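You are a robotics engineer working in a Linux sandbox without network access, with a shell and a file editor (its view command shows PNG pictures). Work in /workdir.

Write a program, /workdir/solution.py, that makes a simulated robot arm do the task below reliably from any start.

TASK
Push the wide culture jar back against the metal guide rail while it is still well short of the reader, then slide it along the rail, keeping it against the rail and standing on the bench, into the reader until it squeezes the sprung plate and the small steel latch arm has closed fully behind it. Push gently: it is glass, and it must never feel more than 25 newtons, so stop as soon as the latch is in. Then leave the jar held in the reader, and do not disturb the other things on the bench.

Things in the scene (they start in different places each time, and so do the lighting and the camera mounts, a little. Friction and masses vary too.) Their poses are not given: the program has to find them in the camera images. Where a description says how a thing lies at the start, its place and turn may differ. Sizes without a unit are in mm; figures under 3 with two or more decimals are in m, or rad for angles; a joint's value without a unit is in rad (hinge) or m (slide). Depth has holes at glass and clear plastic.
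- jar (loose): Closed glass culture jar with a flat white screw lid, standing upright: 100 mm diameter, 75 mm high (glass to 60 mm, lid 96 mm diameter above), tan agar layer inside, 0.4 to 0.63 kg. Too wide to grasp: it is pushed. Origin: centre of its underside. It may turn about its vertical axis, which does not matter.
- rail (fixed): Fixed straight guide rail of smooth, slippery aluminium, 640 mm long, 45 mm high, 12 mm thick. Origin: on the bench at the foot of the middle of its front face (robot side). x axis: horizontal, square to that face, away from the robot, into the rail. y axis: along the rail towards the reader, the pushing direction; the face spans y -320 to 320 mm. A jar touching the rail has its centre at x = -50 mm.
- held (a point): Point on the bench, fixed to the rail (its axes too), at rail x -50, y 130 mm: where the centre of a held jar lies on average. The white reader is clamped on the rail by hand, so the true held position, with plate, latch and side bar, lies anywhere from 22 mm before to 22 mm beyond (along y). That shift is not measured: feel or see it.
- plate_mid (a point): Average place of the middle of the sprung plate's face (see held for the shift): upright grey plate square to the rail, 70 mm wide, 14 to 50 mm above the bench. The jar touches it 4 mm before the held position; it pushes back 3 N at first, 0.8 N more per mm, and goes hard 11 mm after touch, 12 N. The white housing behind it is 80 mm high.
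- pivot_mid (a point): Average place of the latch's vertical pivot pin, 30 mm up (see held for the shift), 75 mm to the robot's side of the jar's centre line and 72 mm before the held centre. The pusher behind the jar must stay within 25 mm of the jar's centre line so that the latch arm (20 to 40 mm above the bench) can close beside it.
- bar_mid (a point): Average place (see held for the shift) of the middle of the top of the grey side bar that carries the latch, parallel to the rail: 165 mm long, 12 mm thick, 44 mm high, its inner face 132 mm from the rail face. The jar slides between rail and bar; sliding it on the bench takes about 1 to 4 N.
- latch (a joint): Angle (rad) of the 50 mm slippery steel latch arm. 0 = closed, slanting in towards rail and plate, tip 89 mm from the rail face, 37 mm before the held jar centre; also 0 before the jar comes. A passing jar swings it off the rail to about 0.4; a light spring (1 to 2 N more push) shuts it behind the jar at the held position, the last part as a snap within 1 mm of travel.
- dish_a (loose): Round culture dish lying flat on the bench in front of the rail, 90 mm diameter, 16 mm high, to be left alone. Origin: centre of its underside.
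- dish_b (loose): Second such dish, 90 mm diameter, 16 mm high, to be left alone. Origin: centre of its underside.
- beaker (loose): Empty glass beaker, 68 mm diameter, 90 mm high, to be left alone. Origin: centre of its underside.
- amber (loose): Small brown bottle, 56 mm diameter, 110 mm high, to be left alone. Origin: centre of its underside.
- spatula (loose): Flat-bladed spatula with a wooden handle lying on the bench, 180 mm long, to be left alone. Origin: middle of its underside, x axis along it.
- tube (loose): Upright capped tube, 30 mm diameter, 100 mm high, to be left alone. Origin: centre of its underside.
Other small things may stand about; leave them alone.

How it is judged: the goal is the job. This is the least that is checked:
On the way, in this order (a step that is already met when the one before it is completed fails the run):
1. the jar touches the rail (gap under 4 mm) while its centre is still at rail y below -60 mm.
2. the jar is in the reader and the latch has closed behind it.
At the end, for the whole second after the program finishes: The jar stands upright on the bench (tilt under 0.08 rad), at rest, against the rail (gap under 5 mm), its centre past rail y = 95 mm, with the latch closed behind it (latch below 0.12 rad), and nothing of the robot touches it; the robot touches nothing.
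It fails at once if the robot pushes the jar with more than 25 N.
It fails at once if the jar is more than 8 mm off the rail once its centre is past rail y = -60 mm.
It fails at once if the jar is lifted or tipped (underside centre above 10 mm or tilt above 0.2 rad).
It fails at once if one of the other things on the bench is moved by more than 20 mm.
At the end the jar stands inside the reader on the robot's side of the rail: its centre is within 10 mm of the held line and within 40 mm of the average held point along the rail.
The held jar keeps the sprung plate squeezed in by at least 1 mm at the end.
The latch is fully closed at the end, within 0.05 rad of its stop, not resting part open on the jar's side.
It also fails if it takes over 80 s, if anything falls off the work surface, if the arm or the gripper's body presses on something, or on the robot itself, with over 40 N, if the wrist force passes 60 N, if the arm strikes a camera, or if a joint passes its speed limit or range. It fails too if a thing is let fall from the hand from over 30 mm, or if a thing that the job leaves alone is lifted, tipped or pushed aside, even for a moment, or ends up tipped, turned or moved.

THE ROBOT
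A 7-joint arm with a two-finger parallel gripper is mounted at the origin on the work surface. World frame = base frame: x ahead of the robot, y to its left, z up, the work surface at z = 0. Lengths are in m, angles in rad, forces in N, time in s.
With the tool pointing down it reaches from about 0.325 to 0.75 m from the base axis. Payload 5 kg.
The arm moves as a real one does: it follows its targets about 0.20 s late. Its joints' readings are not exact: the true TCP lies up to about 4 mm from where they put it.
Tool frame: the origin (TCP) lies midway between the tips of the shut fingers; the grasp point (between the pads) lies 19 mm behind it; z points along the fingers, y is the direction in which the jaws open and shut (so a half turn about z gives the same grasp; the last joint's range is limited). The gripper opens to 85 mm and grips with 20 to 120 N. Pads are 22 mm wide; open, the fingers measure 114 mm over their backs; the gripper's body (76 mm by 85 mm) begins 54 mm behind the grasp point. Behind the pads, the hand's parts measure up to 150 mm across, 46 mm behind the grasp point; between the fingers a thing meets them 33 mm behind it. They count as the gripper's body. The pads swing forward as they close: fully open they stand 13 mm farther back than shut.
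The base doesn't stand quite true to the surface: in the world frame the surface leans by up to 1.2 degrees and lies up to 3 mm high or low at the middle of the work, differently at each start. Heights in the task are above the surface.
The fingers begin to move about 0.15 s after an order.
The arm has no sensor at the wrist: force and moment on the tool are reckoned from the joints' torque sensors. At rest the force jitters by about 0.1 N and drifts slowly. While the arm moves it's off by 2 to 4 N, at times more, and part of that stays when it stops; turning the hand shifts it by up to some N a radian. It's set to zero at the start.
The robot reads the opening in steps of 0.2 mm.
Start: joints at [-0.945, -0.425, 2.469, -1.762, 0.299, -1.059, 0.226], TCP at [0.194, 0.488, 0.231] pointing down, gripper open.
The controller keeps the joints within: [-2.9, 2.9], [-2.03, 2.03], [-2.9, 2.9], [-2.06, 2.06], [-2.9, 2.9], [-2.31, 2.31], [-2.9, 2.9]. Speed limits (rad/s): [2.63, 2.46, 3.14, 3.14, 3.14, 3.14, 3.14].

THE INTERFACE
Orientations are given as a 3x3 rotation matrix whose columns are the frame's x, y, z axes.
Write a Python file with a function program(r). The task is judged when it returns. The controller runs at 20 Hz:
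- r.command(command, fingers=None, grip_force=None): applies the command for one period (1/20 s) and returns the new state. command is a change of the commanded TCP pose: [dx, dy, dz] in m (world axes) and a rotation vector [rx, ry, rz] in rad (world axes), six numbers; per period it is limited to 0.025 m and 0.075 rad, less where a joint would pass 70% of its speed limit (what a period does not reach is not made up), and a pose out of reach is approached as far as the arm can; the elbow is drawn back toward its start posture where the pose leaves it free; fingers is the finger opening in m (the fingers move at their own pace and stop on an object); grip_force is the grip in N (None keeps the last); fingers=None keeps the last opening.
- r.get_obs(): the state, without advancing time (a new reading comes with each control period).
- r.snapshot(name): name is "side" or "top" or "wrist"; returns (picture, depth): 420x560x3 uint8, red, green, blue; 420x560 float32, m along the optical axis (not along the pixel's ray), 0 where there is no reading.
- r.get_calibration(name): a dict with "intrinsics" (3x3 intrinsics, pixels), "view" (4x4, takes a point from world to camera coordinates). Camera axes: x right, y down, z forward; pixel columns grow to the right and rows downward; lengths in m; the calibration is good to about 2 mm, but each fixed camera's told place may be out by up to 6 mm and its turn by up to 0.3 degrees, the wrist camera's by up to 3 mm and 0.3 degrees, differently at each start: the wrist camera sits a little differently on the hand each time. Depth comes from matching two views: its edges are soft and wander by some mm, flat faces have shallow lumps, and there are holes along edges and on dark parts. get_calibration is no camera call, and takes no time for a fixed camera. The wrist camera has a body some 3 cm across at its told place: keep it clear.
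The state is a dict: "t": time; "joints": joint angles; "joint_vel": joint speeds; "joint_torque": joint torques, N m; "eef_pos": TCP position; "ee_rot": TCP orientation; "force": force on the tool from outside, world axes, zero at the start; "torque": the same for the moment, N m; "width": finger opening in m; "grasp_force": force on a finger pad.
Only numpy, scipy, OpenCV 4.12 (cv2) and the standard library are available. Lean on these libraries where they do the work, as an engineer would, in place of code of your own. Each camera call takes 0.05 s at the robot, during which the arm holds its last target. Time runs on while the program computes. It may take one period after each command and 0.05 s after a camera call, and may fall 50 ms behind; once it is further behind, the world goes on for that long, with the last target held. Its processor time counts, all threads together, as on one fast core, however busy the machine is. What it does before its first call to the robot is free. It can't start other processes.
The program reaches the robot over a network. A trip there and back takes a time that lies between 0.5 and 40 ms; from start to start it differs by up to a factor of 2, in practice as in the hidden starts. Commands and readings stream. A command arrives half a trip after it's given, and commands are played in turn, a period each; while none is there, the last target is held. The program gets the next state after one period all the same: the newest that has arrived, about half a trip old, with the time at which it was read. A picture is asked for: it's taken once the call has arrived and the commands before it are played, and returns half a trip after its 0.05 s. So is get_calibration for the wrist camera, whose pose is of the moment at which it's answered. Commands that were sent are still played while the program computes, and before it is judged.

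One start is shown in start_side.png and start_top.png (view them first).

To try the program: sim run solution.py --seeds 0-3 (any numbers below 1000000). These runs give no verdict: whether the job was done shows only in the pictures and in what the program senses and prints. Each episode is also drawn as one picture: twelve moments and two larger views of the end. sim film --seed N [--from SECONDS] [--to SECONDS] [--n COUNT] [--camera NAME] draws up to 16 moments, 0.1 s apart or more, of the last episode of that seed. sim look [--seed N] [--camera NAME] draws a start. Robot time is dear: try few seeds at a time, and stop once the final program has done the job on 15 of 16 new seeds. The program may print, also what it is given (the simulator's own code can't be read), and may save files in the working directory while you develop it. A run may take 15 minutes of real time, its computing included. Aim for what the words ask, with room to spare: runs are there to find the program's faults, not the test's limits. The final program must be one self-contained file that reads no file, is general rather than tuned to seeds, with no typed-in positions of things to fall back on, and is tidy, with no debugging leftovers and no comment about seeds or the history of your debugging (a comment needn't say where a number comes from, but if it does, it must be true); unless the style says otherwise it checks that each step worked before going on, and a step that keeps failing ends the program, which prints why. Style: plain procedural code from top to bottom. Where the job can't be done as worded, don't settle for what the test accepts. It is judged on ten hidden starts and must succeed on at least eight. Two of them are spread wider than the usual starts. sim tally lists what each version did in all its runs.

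View /workdir/start_side.png

View /workdir/start_top.png

```bash
cd /workdir; ls -la; sim --help; sim run --help; sim look --help; sim film --help; nproc; python3 -c "import matplotlib; print(matplotlib.__version__)"
```

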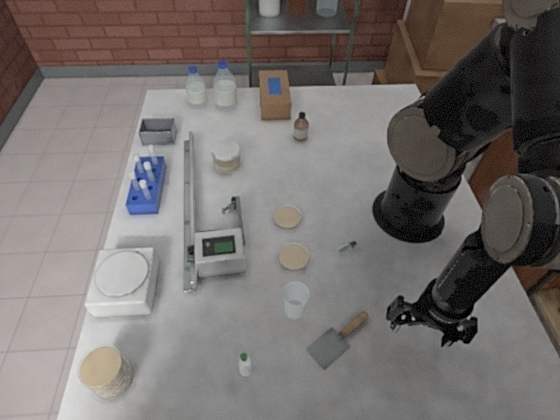

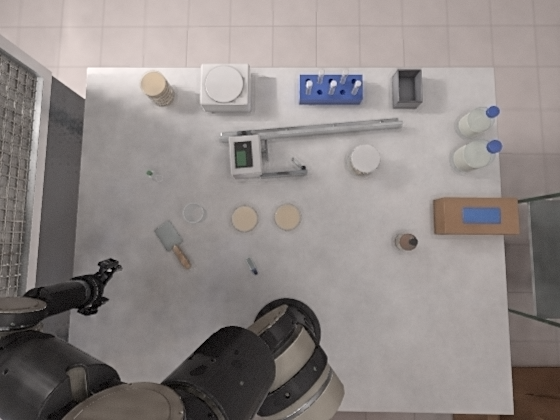

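```text
total 616
drwxr-xr-x  3 agent agent   4096 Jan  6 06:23 .
drwxr-xr-x 23 root  root    4096 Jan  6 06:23 ..
drwxr-xr-x  2 agent agent   4096 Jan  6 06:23 pics
-rw-r--r--  1 agent agent 329813 Jan  1  1970 start_side.png
-rw-r--r--  1 agent agent 286340 Jan  1  1970 start_top.png
usage: sim [-h] {run,look,film,tally} ...

positional arguments:
  {run,look,film,tally}

options:
  -h, --help            show this help message and exit
usage: sim run [-h] [--seeds SEEDS] [--film] program

positional arguments:
  program

options:
  -h, --help     show this help message and exit
  --seeds SEEDS
  --film
usage: sim look [-h] [--seed SEED] [--camera CAMERA]

options:
  -h, --help       show this help message and exit
  --seed SEED
  --camera CAMERA
usage: sim film [-h] [--seed SEED] [--from START] [--to STOP] [--n N]
                [--camera CAMERA]

options:
  -h, --help       show this help message and exit
  --seed SEED
  --from START
  --to STOP
  --n N
  --camera CAMERA
4
Traceback (most recent call last):
  File "<string>", line 1, in <module>
    import matplotlib; print(matplotlib.__version__)
    ^^^^^^^^^^^^^^^^^
ModuleNotFoundError: No module named 'matplotlib'
```

```bash
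cd /workdir; mkdir -p data; cat > grab.py <<'E'
import numpy as np, pickle, time, os
def program(r):
    d={'obs':r.get_obs()}
    for n in ('top','side','wrist'):
        d[n]=[r.snapshot(n) for _ in range(3)]
        d[n+'_cal']=r.get_calibration(n)
    k=len(os.listdir('/workdir/data'))
    pickle.dump(d,open('/workdir/data/g%d_%d.pkl'%(k,os.getpid()),'wb'))
    print(d['obs'],d['top_cal'],d['side_cal'],d['wrist_cal'])
E
sim run grab.py --seeds 0-5; ls data pics; sim tally
```

```text
seed 0: ran (2.15 s)
  peaks (forces smoothed over 0.04 s; joint_speed as a share of its limit): {'wrist_N': 0.03, 'joint_speed': 0.0}
  printed:
    {'t': 0.0, 'joints': array([-0.94539618, -0.42488318,  2.46955841, -1.76269983,  0.29894789,
           -1.0587062 ,  0.22580974]), 'joint_vel': array([-1.91517144e-03, -8.16456593e-04, -2.01552033e-03,  2.48233717e-04,
            8.41812205e-04,  2.69001852e-03,  7.39579165e-05]), 'joint_torque': array([-3.40046523e-01,  6.08412627e+01, -1.13540954e+01,  2.32007649e+01,
           -1.46065015e+00, -5.47228697e-02,  8.59732846e-03]), 'eef_pos': array([0.19361124, 0.4877292 , 0.23116326]), 'ee_rot': array([[ 3.68907037e-01,  9.29466292e-01, -1.03473727e-04],
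           [ 9.29466170e-01, -3.68907042e-01, -4.81847781e-04],
           [-4.86033457e-04,  8.15817079e-05, -9.99999879e-01]]), 'force': array([0., 0., 0.]), 'torque': array([-0.00217942, -0.00140973, -0.00327819]), 'grasp_force': 0.0, 'width': 0.08535999999999999} {'intrinsics': array([[342.46814041,   0.        , 276.23462729],
           [  0.        , 342.46814041, 206.18286107],
           [  0.        ,   0.        ,   1.        ]]), 'view': array([[ 0.01102327, -0.99987673, -0.01118066,  0.01907739],
           [-0.99202189, -0.00953103, -0.12570494,  0.43267836],
           [ 0.12558288,  0.01247714, -0.99200467,  1.1617665 ],
           [ 0.        ,  0.        ,  0.        ,  1.        ]])} {'intrinsics': array([[379.65231716,   0.        , 279.40044373],
           [  0.        , 379.65231716, 211.66542577],
           [  0.        ,   0.        ,   1.        ]]), 'view': array([[-9.96957427e-01,  7.79479665e-02,  5.80537123e-05,
             4.27333506e-01],
           [ 6.09690685e-02,  7.80260287e-01, -6.22476230e-01,
            -5.89324891e-03],
           [-4.85660533e-02, -6.20578761e-01, -7.82638703e-01,
             1.23994205e+00],
           [ 0.00000000e+00,  0.00000000e+00,  0.00000000e+00,
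             1.00000000e+00]])} {'intrinsics': array([[462.63815545,   0.        , 274.28157882],
           [  0.        , 462.63815545, 204.2431613 ],
           [  0.        ,   0.        ,   1.        ]]), 'view': array([[ 9.29729242e-01, -3.68243375e-01,  5.94832034e-04,
             9.35668224e-03],
           [-3.52823054e-01, -8.90331622e-01,  2.87794188e-01,
             4.64206560e-01],
           [-1.05448706e-01, -2.67780543e-01, -9.57692096e-01,
             5.30599568e-01],
           [ 0.00000000e+00,  0.00000000e+00,  0.00000000e+00,
             1.00000000e+00]])}
seed 1: ran (2.15 s)
  peaks (forces smoothed over 0.04 s; joint_speed as a share of its limit): {'wrist_N': 0.03, 'joint_speed': 0.0}
  printed:
    {'t': 0.0, 'joints': array([-0.94538091, -0.42487748,  2.46955293, -1.76270856,  0.29895161,
           -1.05869079,  0.22579741]), 'joint_vel': array([-0.00165144, -0.00012617,  0.00223363,  0.00163168,  0.00091048,
            0.00182423,  0.00095652]), 'joint_torque': array([-1.42736534e+00,  6.08143089e+01, -1.16408968e+01,  2.33357651e+01,
           -1.50839223e+00, -4.38016689e-04,  8.42199482e-03]), 'eef_pos': array([0.19360598, 0.48773335, 0.23116301]), 'ee_rot': array([[ 3.68889803e-01,  9.29473131e-01, -1.05864374e-04],
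           [ 9.29473016e-01, -3.68889811e-01, -4.68616059e-04],
           [-4.74618324e-04,  7.44696064e-05, -9.99999885e-01]]), 'force': array([0., 0., 0.]), 'torque': array([ 0.00323495, -0.00740143,  0.00218979]), 'grasp_force': 0.0, 'width': 0.08535999999999999} {'intrinsics': array([[342.46814041,   0.        , 276.23462729],
           [  0.        , 342.46814041, 206.18286107],
           [  0.        ,   0.        ,   1.        ]]), 'view': array([[ 0.01468289, -0.99953121,  0.02686585,  0.00773571],
           [-0.99341391, -0.01763609, -0.11321557,  0.43506658],
           [ 0.11363631, -0.02502658, -0.99320716,  1.14725168],
           [ 0.        ,  0.        ,  0.        ,  1.        ]])} {'intrinsics': array([[379.65231716,   0.        , 279.40044373],
           [  0.        , 379.65231716, 211.66542577],
           [  0.        ,   0.        ,   1.        ]]), 'view': array([[-0.99228779,  0.12297238,  0.01558021,  0.40748001],
           [ 0.08470809,  0.76449077, -0.63904491, -0.01040642],
           [-0.0904958 , -0.63279669, -0.76901161,  1.25177178],
           [ 0.        ,  0.        ,  0.        ,  1.        ]])} {'intrinsics': array([[462.63815545,   0.        , 274.28157882],
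           [  0.        , 462.63815545, 204.2431613 ],
           [  0.        ,   0.        ,   1.        ]]), 'view': array([[ 9.29733058e-01, -3.68233740e-01,  5.93773297e-04,
             9.35497522e-03],
           [-3.52813014e-01, -8.90334043e-01,  2.87799007e-01,
             4.64203542e-01],
           [-1.05448648e-01, -2.67785742e-01, -9.57690649e-01,
             5.30596466e-01],
           [ 0.00000000e+00,  0.00000000e+00,  0.00000000e+00,
             1.00000000e+00]])}
seed 2: ran (2.05 s)
  peaks (forces smoothed over 0.04 s; joint_speed as a share of its limit): {'wrist_N': 0.06, 'joint_speed': 0.0}
  printed:
    {'t': 0.0, 'joints': array([-0.94538357, -0.42532625,  2.46955292, -1.76234438,  0.29894245,
           -1.05868411,  0.22580153]), 'joint_vel': array([ 0.00114619,  0.00070051,  0.00117763, -0.00112417,  0.00118158,
            0.00065306,  0.00020176]), 'joint_torque': array([-7.55128947e-02,  5.54118723e+01, -1.13031150e+01,  2.68219635e+01,
           -1.44565755e+00, -6.58716733e-02, -1.48652483e-03]), 'eef_pos': array([0.19361912, 0.48788788, 0.23113644]), 'ee_rot': array([[ 3.68805142e-01,  9.29506718e-01,  1.66426883e-04],
           [ 9.29506655e-01, -3.68805032e-01, -4.75078201e-04],
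           [-3.80209307e-04,  3.29906179e-04, -9.99999873e-01]]), 'force': array([0., 0., 0.]), 'torque': array([ 0.00081471,  0.00425041, -0.00231493]), 'grasp_force': 0.0, 'width': 0.08535999999999999} {'intrinsics': array([[342.46814041,   0.        , 276.23462729],
           [  0.        , 342.46814041, 206.18286107],
           [  0.        ,   0.        ,   1.        ]]), 'view': array([[ 0.0024689 , -0.99900486, -0.04453297,  0.0498328 ],
           [-0.99187961,  0.00321625, -0.12713968,  0.42426712],
           [ 0.12715638,  0.04448524, -0.99088461,  1.14042769],
           [ 0.        ,  0.        ,  0.        ,  1.        ]])} {'intrinsics': array([[379.65231716,   0.        , 279.40044373],
           [  0.        , 379.65231716, 211.66542577],
           [  0.        ,   0.        ,   1.        ]]), 'view': array([[-0.99759212,  0.06891425,  0.00779725,  0.42418736],
           [ 0.04912013,  0.78143664, -0.62204822, -0.00389253],
           [-0.04896104, -0.6201674 , -0.78294011,  1.24584838],
           [ 0.        ,  0.        ,  0.        ,  1.        ]])} {'intrinsics': array([[462.63815545,   0.        , 274.28157882],
           [  0.        , 462.63815545, 204.2431613 ],
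           [  0.        ,   0.        ,   1.        ]]), 'view': array([[ 9.29765767e-01, -3.68150682e-01,  8.32662107e-04,
             9.29915254e-03],
           [-3.52810379e-01, -8.90373121e-01,  2.87681321e-01,
             4.64417449e-01],
           [-1.05168695e-01, -2.67770016e-01, -9.57725829e-01,
             5.30572286e-01],
           [ 0.00000000e+00,  0.00000000e+00,  0.00000000e+00,
             1.00000000e+00]])}
seed 3: ran (2.15 s)
  peaks (forces smoothed over 0.04 s; joint_speed as a share of its limit): {'wrist_N': 0.04, 'joint_speed': 0.0}
  printed:
    {'t': 0.0, 'joints': array([-0.94540278, -0.42487809,  2.46953914, -1.76234478,  0.29895611,
           -1.05869309,  0.2258036 ]), 'joint_vel': array([ 0.00018562,  0.00107707, -0.00013167, -0.00122218, -0.00028149,
           -0.00062653,  0.00012613]), 'joint_torque': array([ 1.47551527e+00,  5.94578776e+01, -1.07523304e+01,  2.70691856e+01,
           -1.39576359e+00, -3.94382588e-02,  1.03958066e-02]), 'eef_pos': array([0.19359499, 0.48792773, 0.23126387]), 'ee_rot': array([[ 3.68842841e-01,  9.29491769e-01, -1.04472403e-04],
           [ 9.29491763e-01, -3.68842851e-01, -1.15881331e-04],
           [-1.46244642e-04, -5.43642388e-05, -9.99999988e-01]]), 'force': array([0., 0., 0.]), 'torque': array([-0.002153  , -0.00299306, -0.00457691]), 'grasp_force': 0.0, 'width': 0.08535999999999999} {'intrinsics': array([[342.46814041,   0.        , 276.23462729],
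           [  0.        , 342.46814041, 206.18286107],
           [  0.        ,   0.        ,   1.        ]]), 'view': array([[ 0.01504626, -0.99983397, -0.010278  ,  0.01183998],
           [-0.99433754, -0.01388051, -0.10535741,  0.4110973 ],
           [ 0.10519726,  0.01180504, -0.9943813 ,  1.17862423],
           [ 0.        ,  0.        ,  0.        ,  1.        ]])} {'intrinsics': array([[379.65231716,   0.        , 279.40044373],
           [  0.        , 379.65231716, 211.66542577],
           [  0.        ,   0.        ,   1.        ]]), 'view': array([[-0.99413315,  0.10747668, -0.01216701,  0.41225191],
           [ 0.09198033,  0.78084359, -0.6179182 , -0.04703704],
           [-0.05691126, -0.61541209, -0.78614824,  1.24161037],
           [ 0.        ,  0.        ,  0.        ,  1.        ]])} {'intrinsics': array([[462.63815545,   0.        , 274.28157882],
           [  0.        , 462.63815545, 204.2431613 ],
           [  0.        ,   0.        ,   1.        ]]), 'view': array([[ 9.29758894e-01, -3.68168698e-01,  4.57343117e-04,
             9.43950088e-03],
           [-3.52752872e-01, -8.90471296e-01,  2.87447877e-01,
             4.64497425e-01],
           [-1.05422059e-01, -2.67418549e-01, -9.57796173e-01,
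             5.30601571e-01],
           [ 0.00000000e+00,  0.00000000e+00,  0.00000000e+00,
             1.00000000e+00]])}
seed 4: ran (2.15 s)
  peaks (forces smoothed over 0.04 s; joint_speed as a share of its limit): {'wrist_N': 0.04, 'joint_speed': 0.0}
  printed:
    {'t': 0.0, 'joints': array([-0.94538338, -0.42532308,  2.46955332, -1.76233885,  0.29895231,
           -1.05869477,  0.22578969]), 'joint_vel': array([-0.00054202, -0.00088064, -0.00060837,  0.00050435,  0.0007112 ,
           -0.00015755,  0.00019752]), 'joint_torque': array([-9.85246847e-01,  5.49693713e+01, -1.15084361e+01,  2.70493249e+01,
           -1.50527410e+00,  1.49732284e-02, -3.70604411e-03]), 'eef_pos': array([0.19361439, 0.48788755, 0.23113819]), 'ee_rot': array([[ 3.68796795e-01,  9.29510032e-01,  1.54331036e-04],
           [ 9.29509965e-01, -3.68796689e-01, -4.76487684e-04],
           [-3.85983308e-04,  3.19179366e-04, -9.99999875e-01]]), 'force': array([0., 0., 0.]), 'torque': array([ 0.00850124, -0.00610594,  0.00912936]), 'grasp_force': 0.0, 'width': 0.08535999999999999} {'intrinsics': array([[342.46814041,   0.        , 276.23462729],
           [  0.        , 342.46814041, 206.18286107],
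           [  0.        ,   0.        ,   1.        ]]), 'view': array([[-2.71979135e-02, -9.99630030e-01,  2.76294079e-04,
             2.60904549e-02],
           [-9.93160631e-01,  2.69904974e-02, -1.13593460e-01,
             4.48347947e-01],
           [ 1.13543976e-01, -3.36390950e-03, -9.93527277e-01,
             1.17130232e+00],
           [ 0.00000000e+00,  0.00000000e+00,  0.00000000e+00,
             1.00000000e+00]])} {'intrinsics': array([[379.65231716,   0.        , 279.40044373],
           [  0.        , 379.65231716, 211.66542577],
           [  0.        ,   0.        ,   1.        ]]), 'view': array([[-0.99831569,  0.05789874,  0.00367705,  0.44191485],
           [ 0.04244461,  0.77211694, -0.63406143, -0.00831827],
           [-0.03955047, -0.6328374 , -0.77327394,  1.23715957],
           [ 0.        ,  0.        ,  0.        ,  1.        ]])} {'intrinsics': array([[462.63815545,   0.        , 274.28157882],
           [  0.        , 462.63815545, 204.2431613 ],
           [  0.        ,   0.        ,   1.        ]]), 'view': array([[ 9.29768690e-01, -3.68143312e-01,  8.28199906e-04,
             9.30546377e-03],
           [-3.52801998e-01, -8.90376063e-01,  2.87682494e-01,
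             4.64408495e-01],
           [-1.05170977e-01, -2.67770366e-01, -9.57725481e-01,
             5.30574535e-01],
           [ 0.00000000e+00,  0.00000000e+00,  0.00000000e+00,
             1.00000000e+00]])}
seed 5: ran (2.15 s)
  peaks (forces smoothed over 0.04 s; joint_speed as a share of its limit): {'wrist_N': 0.03, 'joint_speed': 0.0}
  printed:
    {'t': 0.0, 'joints': array([-0.94538574, -0.42488449,  2.46955149, -1.76270899,  0.29895214,
           -1.05870102,  0.22578793]), 'joint_vel': array([-0.00092413, -0.00185904,  0.00050317,  0.00030171,  0.00080711,
           -0.00259512, -0.00104515]), 'joint_torque': array([-4.83860429e-01,  6.12521376e+01, -1.14242292e+01,  2.30763191e+01,
           -1.84918673e+00, -7.74396483e-02,  1.24370587e-02]), 'eef_pos': array([0.19360878, 0.48772757, 0.23116108]), 'ee_rot': array([[ 3.68887049e-01,  9.29474225e-01, -1.03286720e-04],
           [ 9.29474102e-01, -3.68887054e-01, -4.84414517e-04],
           [-4.88351941e-04,  8.26919106e-05, -9.99999877e-01]]), 'force': array([0., 0., 0.]), 'torque': array([-0.00071845,  0.00192307,  0.0030827 ]), 'grasp_force': 0.0, 'width': 0.08535999999999999} {'intrinsics': array([[342.46814041,   0.        , 276.23462729],
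           [  0.        , 342.46814041, 206.18286107],
           [  0.        ,   0.        ,   1.        ]]), 'view': array([[-0.00689915, -0.99991194, -0.01133633,  0.01671887],
           [-0.99322662,  0.00816709, -0.1159059 ,  0.42543109],
           [ 0.11598828,  0.01045989, -0.9931955 ,  1.17523965],
           [ 0.        ,  0.        ,  0.        ,  1.        ]])} {'intrinsics': array([[379.65231716,   0.        , 279.40044373],
           [  0.        , 379.65231716, 211.66542577],
           [  0.        ,   0.        ,   1.        ]]), 'view': array([[-0.99207433,  0.12533505, -0.00892466,  0.40621006],
           [ 0.10475763,  0.78579205, -0.60955451, -0.02832457],
           [-0.06938561, -0.60565831, -0.79269392,  1.25543247],
           [ 0.        ,  0.        ,  0.        ,  1.        ]])} {'intrinsics': array([[462.63815545,   0.        , 274.28157882],
           [  0.        , 462.63815545, 204.2431613 ],
           [  0.        ,   0.        ,   1.        ]]), 'view': array([[ 9.29730204e-01, -3.68240947e-01,  5.94551146e-04,
             9.35208276e-03],
           [-3.52820766e-01, -8.90332859e-01,  2.87793167e-01,
             4.64213912e-01],
           [-1.05447880e-01, -2.67779770e-01, -9.57692403e-01,
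             5.30596078e-01],
           [ 0.00000000e+00,  0.00000000e+00,  0.00000000e+00,
             1.00000000e+00]])}
6 run
data:
g0_886.pkl
g1_888.pkl
g2_887.pkl
g3_885.pkl
g4_2452.pkl
g5_2449.pkl

pics:
version 1, grab.py: 6 runs, on seeds 0-5; peak wrist force 0 N, highest fall 0 mm, largest shift of a thing to be left alone 0 mm
The program as it stands hasn't run.
```

```bash
cd /workdir; cat > v.py <<'E'
import numpy as np, pickle, glob, cv2
def cloud(dep,cal):
    K=cal['intrinsics'];T=np.linalg.inv(cal['view'])
    v,u=np.indices(dep.shape)
    P=np.stack([(u-K[0,2])/K[0,0]*dep,(v-K[1,2])/K[1,1]*dep,dep],-1)
    return P@T[:3,:3].T+T[:3,3]
if __name__=='__main__':
  rows=[]
  for f in sorted(glob.glob('data/g*.pkl')):
    d=pickle.load(open(f,'rb'))
    im,dep=d['top'][0]
    P=cloud(dep,d['top_cal'])
    h=cv2.applyColorMap(np.clip((P[...,2]+.02)/.14*255,0,255).astype('u1'),cv2.COLORMAP_TURBO);h[dep==0]=0
    rows.append(np.hstack([cv2.resize(a[50:310,100:480],None,fx=2,fy=2,interpolation=cv2.INTER_NEAREST) for a in (im[...,::-1],h)]))
  cv2.imwrite('a.png',np.vstack(rows[:3]));cv2.imwrite('b.png',np.vstack(rows[3:]))
E
python3 v.py
```

View /workdir/a.png

View /workdir/b.png

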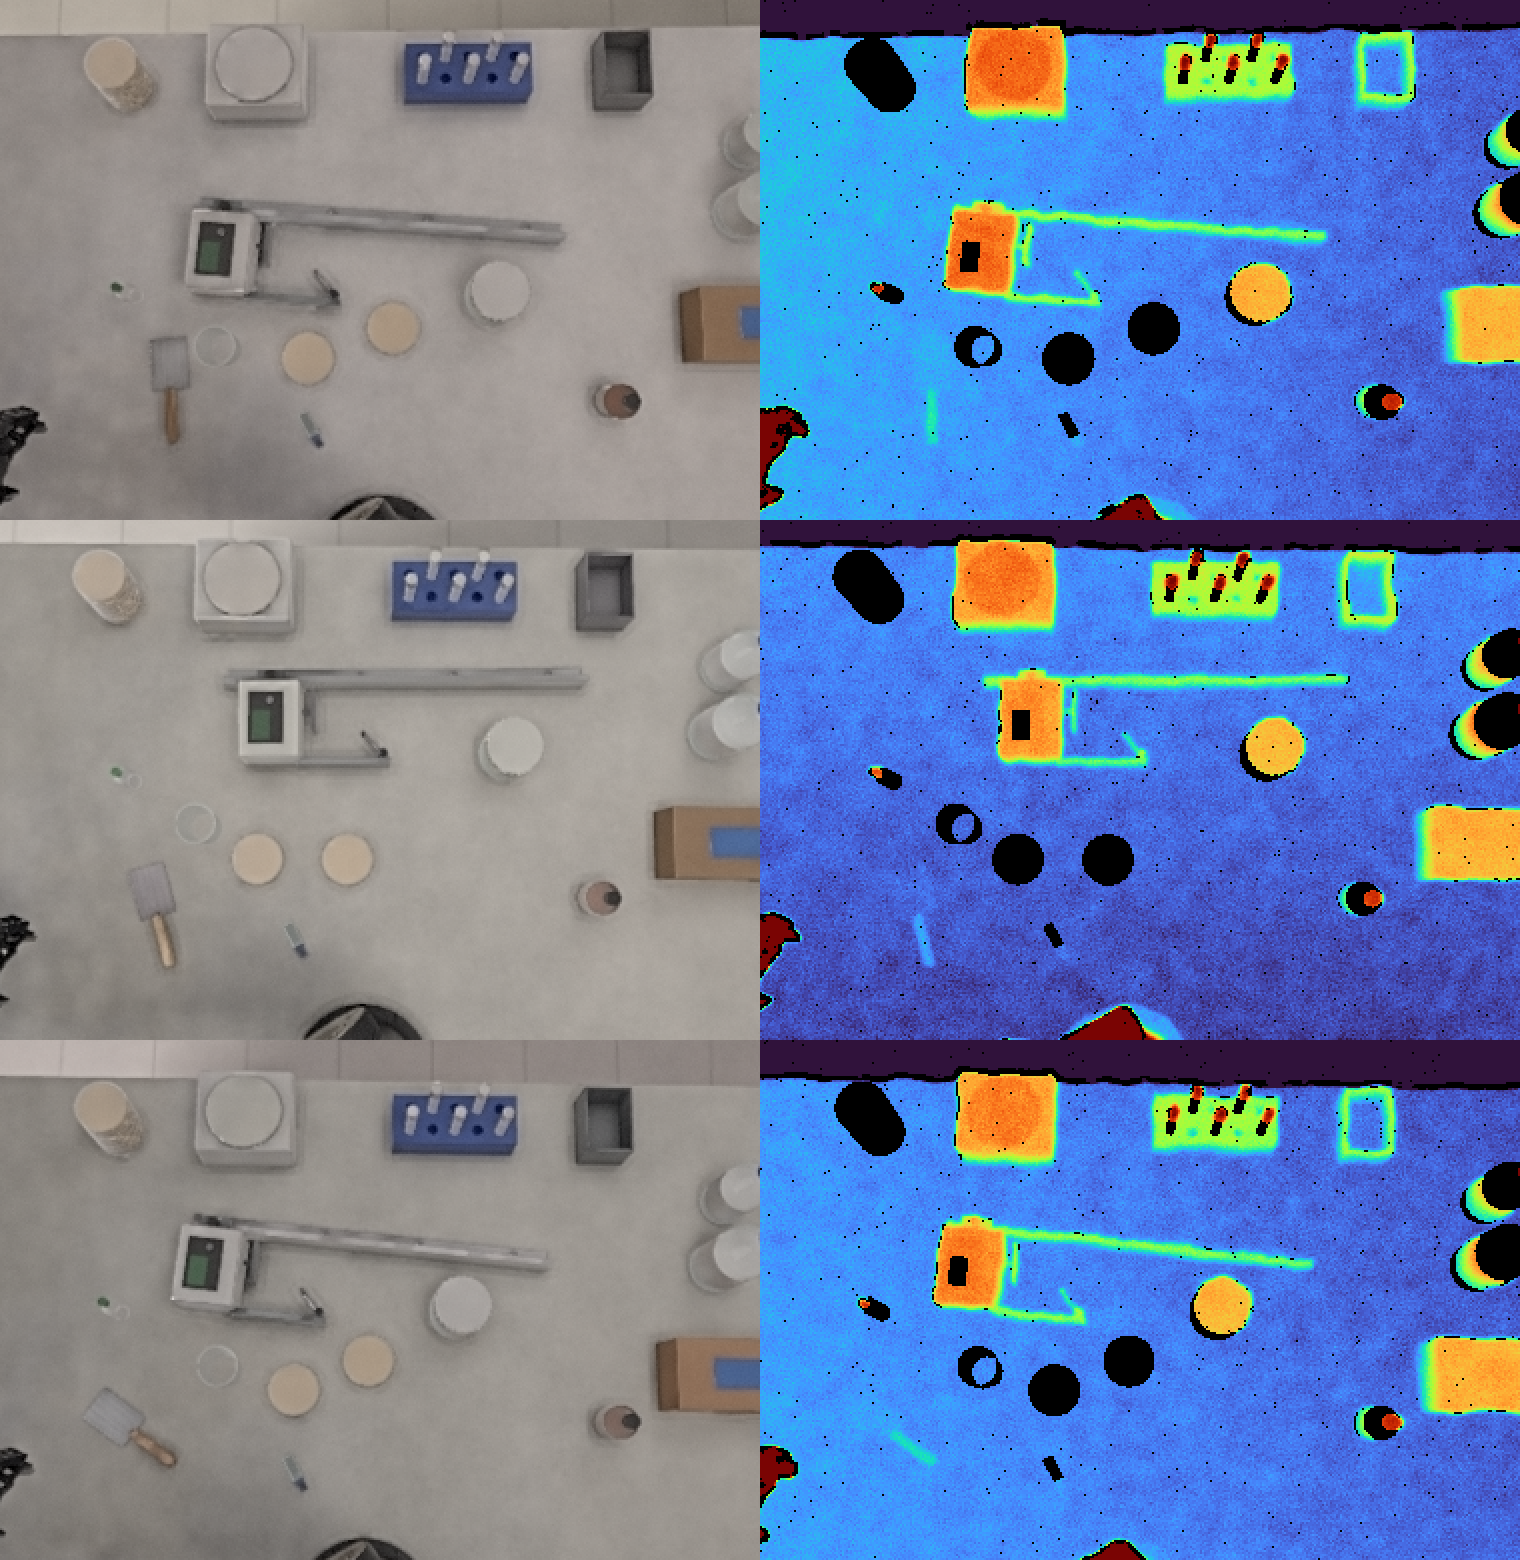

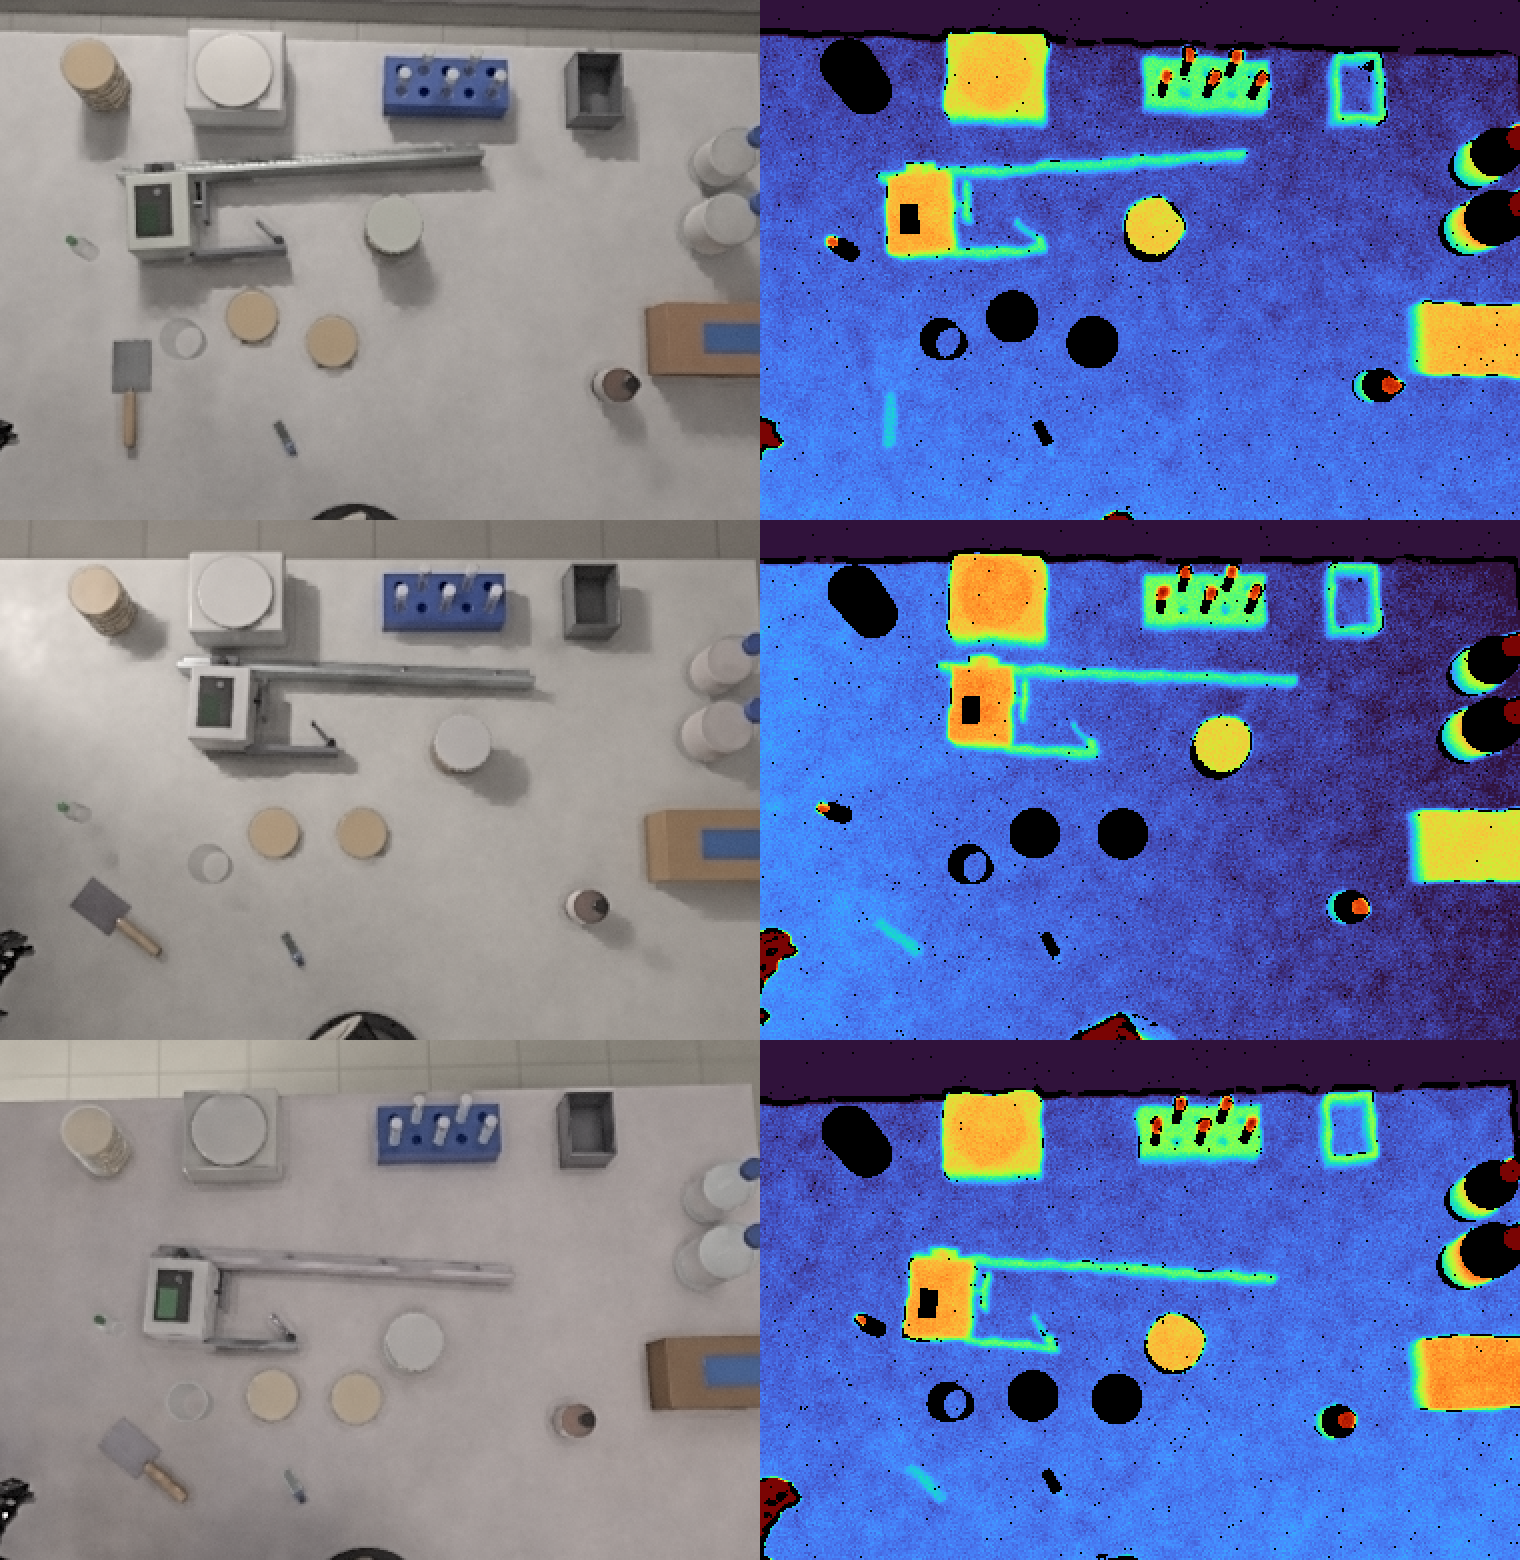

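```bash
cd /workdir; cat > per.py <<'E'
import numpy as np, cv2
from scipy import ndimage
from scipy.optimize import least_squares
def cloud(dep,cal):
    K=cal['intrinsics'];T=np.linalg.inv(cal['view'])
    v,u=np.indices(dep.shape)
    P=np.stack([(u-K[0,2])/K[0,0]*dep,(v-K[1,2])/K[1,1]*dep,dep],-1)
    P=P@T[:3,:3].T+T[:3,3]
    P[dep<=0]=np.nan
    return P
def fit_bench(P):
    p=P[::3,::3].reshape(-1,3); p=p[np.isfinite(p[:,2])]
    p=p[(np.hypot(p[:,0],p[:,1])<0.85)]
    A=np.c_[p[:,:2],np.ones(len(p))]; c=np.zeros(3)
    for tol in (.03,.012,.006,.004):
        k=abs(p[:,2]-A@c)<tol
        c=np.linalg.lstsq(A[k],p[k,2],rcond=None)[0]
    return c
def heights(P,c): return P[...,2]-P[...,:2]@c[:2]-c[2]
def find_jar(P,h):
    n,lab=cv2.connectedComponents(cv2.morphologyEx((abs(h-.075)<.012).astype('u1'),cv2.MORPH_OPEN,np.ones((3,3),'u1')))
    best=None
    for i in range(1,n):
        p=P[lab==i][:,:2].astype('f4')
        if len(p)<100: continue
        hull=cv2.convexHull(p*1000); a=cv2.contourArea(hull); _,rad=cv2.minEnclosingCircle(hull)
        err=abs(np.sqrt(a/np.pi)-48)+abs(rad-48)
        if best is None or err<best[0]:
            m=cv2.moments(hull); best=(err,np.array([m['m10'],m['m01']])/m['m00']/1000,rad)
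    return best
def find_rail(P,h):
    p=P[(h>.028)&(h<.055)][:,:2]; low=P[h<.015][:,:2]
    p=p[np.hypot(*p.T)<1]; low=low[np.hypot(*low.T)<1]
    best=None
    for a in np.radians(np.arange(-35,35.1,1)):
        R=np.array([[np.cos(a),-np.sin(a)],[np.sin(a),np.cos(a)]])
        G=np.zeros((250,250),'f4'); i=((p@R+1)/.008).astype(int); G[i[:,0],i[:,1]]=1
        ridge=G-np.maximum(np.roll(G,4,0),np.roll(G,-4,0))
        S=ndimage.uniform_filter1d(ridge,80,axis=1)
        i=np.unravel_index(S.argmax(),S.shape)
        if best is None or S[i]>best[0]: best=(S[i],a,R@((np.array(i)+.5)*.008-1))
    return best
E
cat > t.py <<'E'
from per import *
import pickle,glob
rows=[]
for f in sorted(glob.glob('data/g*.pkl')):
    d=pickle.load(open(f,'rb'))
    D=np.array([s[1] for s in d['top']]); dep=np.median(D,0)
    P=cloud(dep,d['top_cal']); c=fit_bench(P); h=heights(P,c)
    j=find_jar(P,h); s,a,o=find_rail(P,h)
    R=np.array([[np.cos(a),-np.sin(a)],[np.sin(a),np.cos(a)]])
    print(f,c.round(4),j,round(s,2),np.degrees(a),o.round(3),((j[1]-o)@R).round(3), np.std((D[0]-D[1])[(D>0).all(0)&(abs(h)<.01)]),np.nanstd(h[abs(h)<.01]))
E
python3 t.py
```

```text
data/g0_886.pkl [0.0035 0.0151 0.002 ] (np.float64(2.646556918630175), array([ 0.45281495, -0.19271241]), 49.46842575073242) 0.91 -5.0 [0.583 0.009] [-0.112 -0.213] 0.0034813404 0.0021497737400030543
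data/g1_888.pkl [ 0.018   0.0012 -0.0112] (np.float64(2.7348799296906137), array([ 0.55753842, -0.255012  ]), 49.2916145324707) 0.92 0.0 [ 0.684 -0.068] [-0.126 -0.187] 0.003654611 0.002223475952477377
data/g2_887.pkl [-0.0032  0.0108  0.0033] (np.float64(2.3290902184805518), array([ 0.50902259, -0.15928168]), 47.81041717529297) 0.92 -7.0 [ 0.625 -0.   ] [-0.095 -0.172] 0.0035857006 0.002190963993170267
data/g3_885.pkl [-0.0171  0.0033  0.0033] (np.float64(2.0918407777819397), array([ 0.57871165, -0.05059857]), 48.45693588256836) 0.9 4.0 [0.694 0.109] [-0.126 -0.151] 0.0035076407 0.0021364551542951966
data/g4_2452.pkl [-0.001   0.017  -0.0053] (np.float64(2.85073216367428), array([ 0.57495021, -0.17617887]), 49.4222297668457) 0.86 -3.0000000000000004 [0.717 0.006] [-0.133 -0.19 ] 0.0036600546 0.002229014851924144
data/g5_2449.pkl [-0.013  -0.0025  0.0042] (np.float64(2.5051473481087143), array([ 0.45902487, -0.0910287 ]), 48.127464294433594) 0.91 -6.000000000000001 [0.603 0.037] [-0.13  -0.143] 0.0036266423 0.0021861318101143983
```

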